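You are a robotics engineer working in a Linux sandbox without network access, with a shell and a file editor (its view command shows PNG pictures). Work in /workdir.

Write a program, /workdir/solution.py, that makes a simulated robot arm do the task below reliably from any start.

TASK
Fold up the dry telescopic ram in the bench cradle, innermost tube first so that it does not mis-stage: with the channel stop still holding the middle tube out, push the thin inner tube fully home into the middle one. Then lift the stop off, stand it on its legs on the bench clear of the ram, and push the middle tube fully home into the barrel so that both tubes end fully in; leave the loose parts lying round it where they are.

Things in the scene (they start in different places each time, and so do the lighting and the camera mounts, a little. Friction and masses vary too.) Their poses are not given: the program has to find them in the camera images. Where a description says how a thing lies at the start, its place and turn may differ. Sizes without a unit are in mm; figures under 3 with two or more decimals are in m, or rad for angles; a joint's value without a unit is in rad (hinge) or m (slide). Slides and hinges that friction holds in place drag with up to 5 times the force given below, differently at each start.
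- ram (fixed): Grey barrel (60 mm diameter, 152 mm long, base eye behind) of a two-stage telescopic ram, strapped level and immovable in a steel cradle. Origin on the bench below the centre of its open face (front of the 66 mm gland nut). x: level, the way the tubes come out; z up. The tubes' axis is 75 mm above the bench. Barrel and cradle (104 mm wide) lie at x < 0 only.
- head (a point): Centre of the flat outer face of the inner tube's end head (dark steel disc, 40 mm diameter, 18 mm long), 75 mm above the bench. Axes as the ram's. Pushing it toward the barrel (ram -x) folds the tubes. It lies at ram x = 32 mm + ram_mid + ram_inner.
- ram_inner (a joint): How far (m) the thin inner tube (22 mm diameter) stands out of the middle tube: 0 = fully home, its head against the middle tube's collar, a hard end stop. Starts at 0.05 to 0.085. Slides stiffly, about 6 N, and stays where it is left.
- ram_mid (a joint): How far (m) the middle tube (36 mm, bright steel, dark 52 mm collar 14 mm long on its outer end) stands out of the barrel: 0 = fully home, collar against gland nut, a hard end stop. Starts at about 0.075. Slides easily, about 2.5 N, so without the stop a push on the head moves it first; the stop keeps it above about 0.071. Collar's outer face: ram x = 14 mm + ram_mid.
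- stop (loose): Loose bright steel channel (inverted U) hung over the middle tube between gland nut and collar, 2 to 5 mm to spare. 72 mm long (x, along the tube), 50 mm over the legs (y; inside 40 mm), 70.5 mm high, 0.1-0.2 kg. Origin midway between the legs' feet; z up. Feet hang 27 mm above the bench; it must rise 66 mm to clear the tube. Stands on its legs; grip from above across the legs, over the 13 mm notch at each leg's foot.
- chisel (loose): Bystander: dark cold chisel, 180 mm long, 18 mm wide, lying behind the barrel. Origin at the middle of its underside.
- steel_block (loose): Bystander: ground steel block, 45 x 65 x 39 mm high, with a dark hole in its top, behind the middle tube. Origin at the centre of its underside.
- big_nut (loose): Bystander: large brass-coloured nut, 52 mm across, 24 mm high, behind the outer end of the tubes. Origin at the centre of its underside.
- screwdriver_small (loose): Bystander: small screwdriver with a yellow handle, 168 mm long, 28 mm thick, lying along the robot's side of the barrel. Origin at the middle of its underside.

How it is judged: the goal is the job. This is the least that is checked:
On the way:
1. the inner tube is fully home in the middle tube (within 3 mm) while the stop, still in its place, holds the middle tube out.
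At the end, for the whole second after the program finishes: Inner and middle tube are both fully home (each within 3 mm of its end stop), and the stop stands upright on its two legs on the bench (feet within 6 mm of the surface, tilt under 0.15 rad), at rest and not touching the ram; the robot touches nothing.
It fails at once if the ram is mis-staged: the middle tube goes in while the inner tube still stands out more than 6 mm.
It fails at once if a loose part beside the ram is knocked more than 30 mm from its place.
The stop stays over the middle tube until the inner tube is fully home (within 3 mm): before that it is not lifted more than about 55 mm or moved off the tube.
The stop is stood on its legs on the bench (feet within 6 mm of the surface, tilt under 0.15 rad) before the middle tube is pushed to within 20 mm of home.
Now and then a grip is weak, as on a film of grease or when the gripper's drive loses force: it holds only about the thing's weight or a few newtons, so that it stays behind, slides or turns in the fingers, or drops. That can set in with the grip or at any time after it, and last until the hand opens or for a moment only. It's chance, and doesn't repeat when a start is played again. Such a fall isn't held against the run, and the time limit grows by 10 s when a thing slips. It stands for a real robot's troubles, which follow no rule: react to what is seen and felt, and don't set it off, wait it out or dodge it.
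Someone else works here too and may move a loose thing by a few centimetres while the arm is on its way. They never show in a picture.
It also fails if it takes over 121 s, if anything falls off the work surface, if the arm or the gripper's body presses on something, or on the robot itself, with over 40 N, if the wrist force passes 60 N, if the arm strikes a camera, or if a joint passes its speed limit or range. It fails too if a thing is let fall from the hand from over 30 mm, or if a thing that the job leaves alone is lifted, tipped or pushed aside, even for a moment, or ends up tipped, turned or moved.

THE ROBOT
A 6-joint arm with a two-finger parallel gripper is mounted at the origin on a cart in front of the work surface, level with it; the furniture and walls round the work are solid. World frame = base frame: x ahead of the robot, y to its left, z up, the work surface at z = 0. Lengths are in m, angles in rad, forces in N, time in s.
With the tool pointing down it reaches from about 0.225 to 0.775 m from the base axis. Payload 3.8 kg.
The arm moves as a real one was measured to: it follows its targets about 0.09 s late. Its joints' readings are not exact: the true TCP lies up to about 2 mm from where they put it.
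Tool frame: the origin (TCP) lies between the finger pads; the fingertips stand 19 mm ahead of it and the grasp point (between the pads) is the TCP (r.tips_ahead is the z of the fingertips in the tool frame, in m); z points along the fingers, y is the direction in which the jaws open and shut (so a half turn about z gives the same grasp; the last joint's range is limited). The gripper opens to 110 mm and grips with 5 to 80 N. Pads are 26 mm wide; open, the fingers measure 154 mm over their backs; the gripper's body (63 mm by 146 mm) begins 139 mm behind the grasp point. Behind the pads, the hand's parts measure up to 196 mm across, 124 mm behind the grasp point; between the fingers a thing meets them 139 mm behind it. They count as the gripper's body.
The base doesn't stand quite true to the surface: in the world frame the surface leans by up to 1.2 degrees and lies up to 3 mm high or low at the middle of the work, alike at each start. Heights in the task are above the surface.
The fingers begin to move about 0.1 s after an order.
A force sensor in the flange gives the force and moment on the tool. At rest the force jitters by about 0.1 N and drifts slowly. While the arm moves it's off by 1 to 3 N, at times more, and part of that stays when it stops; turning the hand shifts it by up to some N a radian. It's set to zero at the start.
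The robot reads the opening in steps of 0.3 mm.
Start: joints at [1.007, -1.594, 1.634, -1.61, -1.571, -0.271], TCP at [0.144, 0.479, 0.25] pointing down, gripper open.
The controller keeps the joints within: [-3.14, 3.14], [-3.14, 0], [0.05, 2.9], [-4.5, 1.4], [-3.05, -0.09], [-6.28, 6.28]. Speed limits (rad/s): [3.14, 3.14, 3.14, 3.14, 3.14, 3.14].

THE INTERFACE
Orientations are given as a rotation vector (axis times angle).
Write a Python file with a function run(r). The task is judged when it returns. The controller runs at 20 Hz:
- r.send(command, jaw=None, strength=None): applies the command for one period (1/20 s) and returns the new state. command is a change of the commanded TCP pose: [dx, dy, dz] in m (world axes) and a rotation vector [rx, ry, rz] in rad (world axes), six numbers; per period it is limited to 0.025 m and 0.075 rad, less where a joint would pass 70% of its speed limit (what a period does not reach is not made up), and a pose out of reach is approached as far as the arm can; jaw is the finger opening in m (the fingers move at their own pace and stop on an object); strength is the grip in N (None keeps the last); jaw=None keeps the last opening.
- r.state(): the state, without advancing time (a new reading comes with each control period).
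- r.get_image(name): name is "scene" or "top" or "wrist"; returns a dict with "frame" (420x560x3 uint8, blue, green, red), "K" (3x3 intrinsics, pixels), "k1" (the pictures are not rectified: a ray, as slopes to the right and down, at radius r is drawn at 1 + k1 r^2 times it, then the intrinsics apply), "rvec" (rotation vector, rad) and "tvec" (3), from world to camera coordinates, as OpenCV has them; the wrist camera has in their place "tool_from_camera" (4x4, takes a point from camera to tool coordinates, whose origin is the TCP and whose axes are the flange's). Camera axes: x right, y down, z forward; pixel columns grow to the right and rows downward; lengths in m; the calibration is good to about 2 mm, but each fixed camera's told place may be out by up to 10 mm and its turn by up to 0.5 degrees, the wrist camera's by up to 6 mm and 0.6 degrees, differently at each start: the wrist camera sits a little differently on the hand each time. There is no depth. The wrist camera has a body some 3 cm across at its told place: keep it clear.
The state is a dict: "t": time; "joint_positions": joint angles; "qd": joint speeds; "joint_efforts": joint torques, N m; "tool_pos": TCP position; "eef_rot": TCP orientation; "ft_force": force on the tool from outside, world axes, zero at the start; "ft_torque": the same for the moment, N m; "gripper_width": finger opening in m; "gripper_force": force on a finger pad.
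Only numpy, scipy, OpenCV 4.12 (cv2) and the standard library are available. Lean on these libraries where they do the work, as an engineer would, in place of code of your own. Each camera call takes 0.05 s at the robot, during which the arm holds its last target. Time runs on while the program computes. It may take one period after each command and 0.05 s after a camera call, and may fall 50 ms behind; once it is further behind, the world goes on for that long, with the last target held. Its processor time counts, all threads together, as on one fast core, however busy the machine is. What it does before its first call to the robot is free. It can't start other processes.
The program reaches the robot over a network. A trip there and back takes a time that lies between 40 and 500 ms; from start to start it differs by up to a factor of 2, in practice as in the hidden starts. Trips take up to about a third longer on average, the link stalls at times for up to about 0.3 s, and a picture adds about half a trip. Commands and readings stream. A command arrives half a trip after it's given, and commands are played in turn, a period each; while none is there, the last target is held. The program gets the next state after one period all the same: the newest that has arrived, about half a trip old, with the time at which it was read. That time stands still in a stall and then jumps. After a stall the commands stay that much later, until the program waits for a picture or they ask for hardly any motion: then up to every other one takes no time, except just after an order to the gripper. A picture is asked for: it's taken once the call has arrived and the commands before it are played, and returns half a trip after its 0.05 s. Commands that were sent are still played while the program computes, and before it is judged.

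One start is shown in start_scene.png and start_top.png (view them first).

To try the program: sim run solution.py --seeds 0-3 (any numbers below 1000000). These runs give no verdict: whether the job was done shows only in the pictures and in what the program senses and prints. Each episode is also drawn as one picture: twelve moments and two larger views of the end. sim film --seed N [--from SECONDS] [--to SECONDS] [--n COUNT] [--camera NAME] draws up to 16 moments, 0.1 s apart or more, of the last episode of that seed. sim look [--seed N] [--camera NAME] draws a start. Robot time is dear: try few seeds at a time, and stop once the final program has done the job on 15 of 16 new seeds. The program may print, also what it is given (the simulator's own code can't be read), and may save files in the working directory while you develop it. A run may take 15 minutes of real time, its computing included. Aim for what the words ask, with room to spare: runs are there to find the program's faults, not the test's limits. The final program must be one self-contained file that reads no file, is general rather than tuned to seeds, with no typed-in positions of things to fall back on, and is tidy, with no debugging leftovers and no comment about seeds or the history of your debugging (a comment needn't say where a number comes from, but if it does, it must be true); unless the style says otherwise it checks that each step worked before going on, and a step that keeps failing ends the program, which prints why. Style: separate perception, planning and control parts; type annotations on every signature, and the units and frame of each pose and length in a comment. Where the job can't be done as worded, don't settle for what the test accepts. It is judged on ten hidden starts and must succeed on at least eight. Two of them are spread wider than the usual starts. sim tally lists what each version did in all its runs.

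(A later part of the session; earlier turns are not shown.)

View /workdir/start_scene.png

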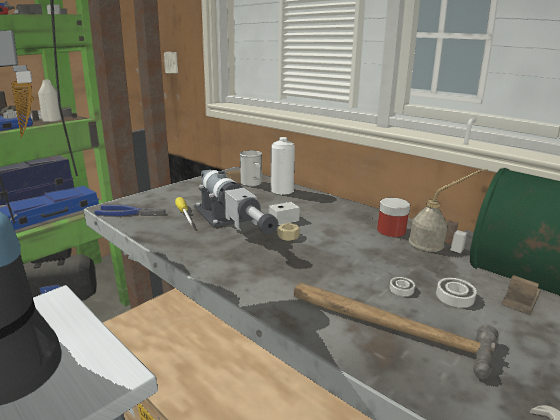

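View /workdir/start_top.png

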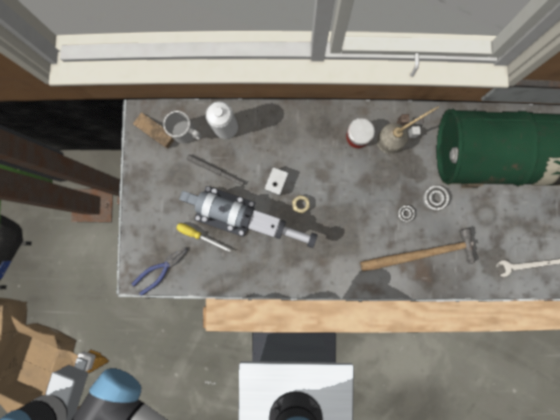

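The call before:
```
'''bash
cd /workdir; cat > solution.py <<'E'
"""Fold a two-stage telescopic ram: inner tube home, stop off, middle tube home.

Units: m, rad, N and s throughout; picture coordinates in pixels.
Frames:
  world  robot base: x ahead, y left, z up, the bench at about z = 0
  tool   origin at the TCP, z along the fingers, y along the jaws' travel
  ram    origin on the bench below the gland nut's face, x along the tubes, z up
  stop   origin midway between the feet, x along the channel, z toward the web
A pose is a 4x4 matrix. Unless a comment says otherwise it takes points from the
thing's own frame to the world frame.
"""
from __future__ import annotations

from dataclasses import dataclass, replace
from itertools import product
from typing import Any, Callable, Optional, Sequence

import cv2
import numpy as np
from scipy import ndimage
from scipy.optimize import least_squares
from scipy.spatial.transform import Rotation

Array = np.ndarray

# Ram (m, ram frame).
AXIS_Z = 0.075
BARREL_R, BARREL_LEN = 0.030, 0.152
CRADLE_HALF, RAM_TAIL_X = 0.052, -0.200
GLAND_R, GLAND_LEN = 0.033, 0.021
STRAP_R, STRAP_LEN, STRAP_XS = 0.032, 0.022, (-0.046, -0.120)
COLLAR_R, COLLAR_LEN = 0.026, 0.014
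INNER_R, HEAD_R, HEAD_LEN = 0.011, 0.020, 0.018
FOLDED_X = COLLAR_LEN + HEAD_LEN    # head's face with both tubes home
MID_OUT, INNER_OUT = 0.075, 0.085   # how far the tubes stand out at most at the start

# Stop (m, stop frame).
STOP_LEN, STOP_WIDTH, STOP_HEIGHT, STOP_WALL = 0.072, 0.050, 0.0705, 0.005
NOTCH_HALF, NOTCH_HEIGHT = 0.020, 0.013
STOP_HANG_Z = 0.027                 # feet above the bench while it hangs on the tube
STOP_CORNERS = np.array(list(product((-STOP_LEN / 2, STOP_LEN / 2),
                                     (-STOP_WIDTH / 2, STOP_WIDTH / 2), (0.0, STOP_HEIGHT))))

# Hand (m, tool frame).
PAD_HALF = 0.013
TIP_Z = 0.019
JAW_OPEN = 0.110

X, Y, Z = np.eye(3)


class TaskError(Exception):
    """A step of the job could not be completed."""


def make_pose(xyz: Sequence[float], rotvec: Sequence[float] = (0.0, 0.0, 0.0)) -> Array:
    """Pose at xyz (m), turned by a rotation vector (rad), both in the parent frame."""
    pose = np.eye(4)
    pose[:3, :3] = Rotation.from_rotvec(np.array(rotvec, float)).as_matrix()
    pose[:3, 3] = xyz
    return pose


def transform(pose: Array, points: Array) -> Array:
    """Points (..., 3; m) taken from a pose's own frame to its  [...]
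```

View /workdir/m.png

View /workdir/m0.png

```text
d/p1_1799213284823.pk [ 0.568   0.0059 -0.0068] 0.19100000000000006
spot [ 0.057 -0.132  0.   ]
d/p1_1799213285805.pk [ 0.5858  0.2387 -0.0006] 0.18500000000000005
spot [ 0.048 -0.147  0.   ]
d/r_1799213566625.pk [ 0.6257  0.1278 -0.0027] 0.17250000000000004
spot [ 0.108 -0.123  0.   ]
tube [0.036 0.    0.027] 1.0 0.14603158800000005
[[ 1.     0.     0.     0.036]
 [-0.    -1.     0.     0.   ]
 [ 0.     0.    -1.     0.072]
 [ 0.     0.     0.     1.   ]]
hand [0.0045 0.0006 0.043 ] [-0.068  -0.0044 -0.001 ] 0.9173980845345391 0.09360950800000012
hand [0.0012 0.0003 0.0442] [0.0061 0.0003 0.0034] 0.8568545394473606 0.09620358100000015
[0.83 0.83 0.39 0.83 0.33 0.46 0.53 0.48 0.61 0.61 0.58 0.59 0.43 0.34
 0.43 0.43] 4.089016538999999
[ 0.0775 -0.1095  0.0011] True 0.9043968121210735
d/r_1799213568428.pk [ 0.598   0.0755 -0.0053] 0.18500000000000005
spot [ 0.117 -0.12   0.   ]
tube [ 0.036 -0.     0.027] 1.0 0.1351263350000007
[[ 1.    -0.     0.     0.036]
 [ 0.    -1.     0.     0.   ]
 [ 0.     0.    -1.     0.072]
 [ 0.     0.     0.     1.   ]]
hand [-0.0029 -0.0001  0.045 ] [ 0.0632 -0.018  -0.0028] 0.9307532495922513 0.10359938899999932
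hand [-0.0024 -0.0001  0.0454] [ 0.0569 -0.0161  0.0068] 0.8915349509980944 0.09675156200000057
[1.   1.   1.   1.   0.47 0.58 0.4  0.6  0.53 0.58 0.63 0.44 0.59 0.56
 0.59 0.6 ] 4.06404213
[ 0.0772 -0.1081  0.0008] True 1.0
```

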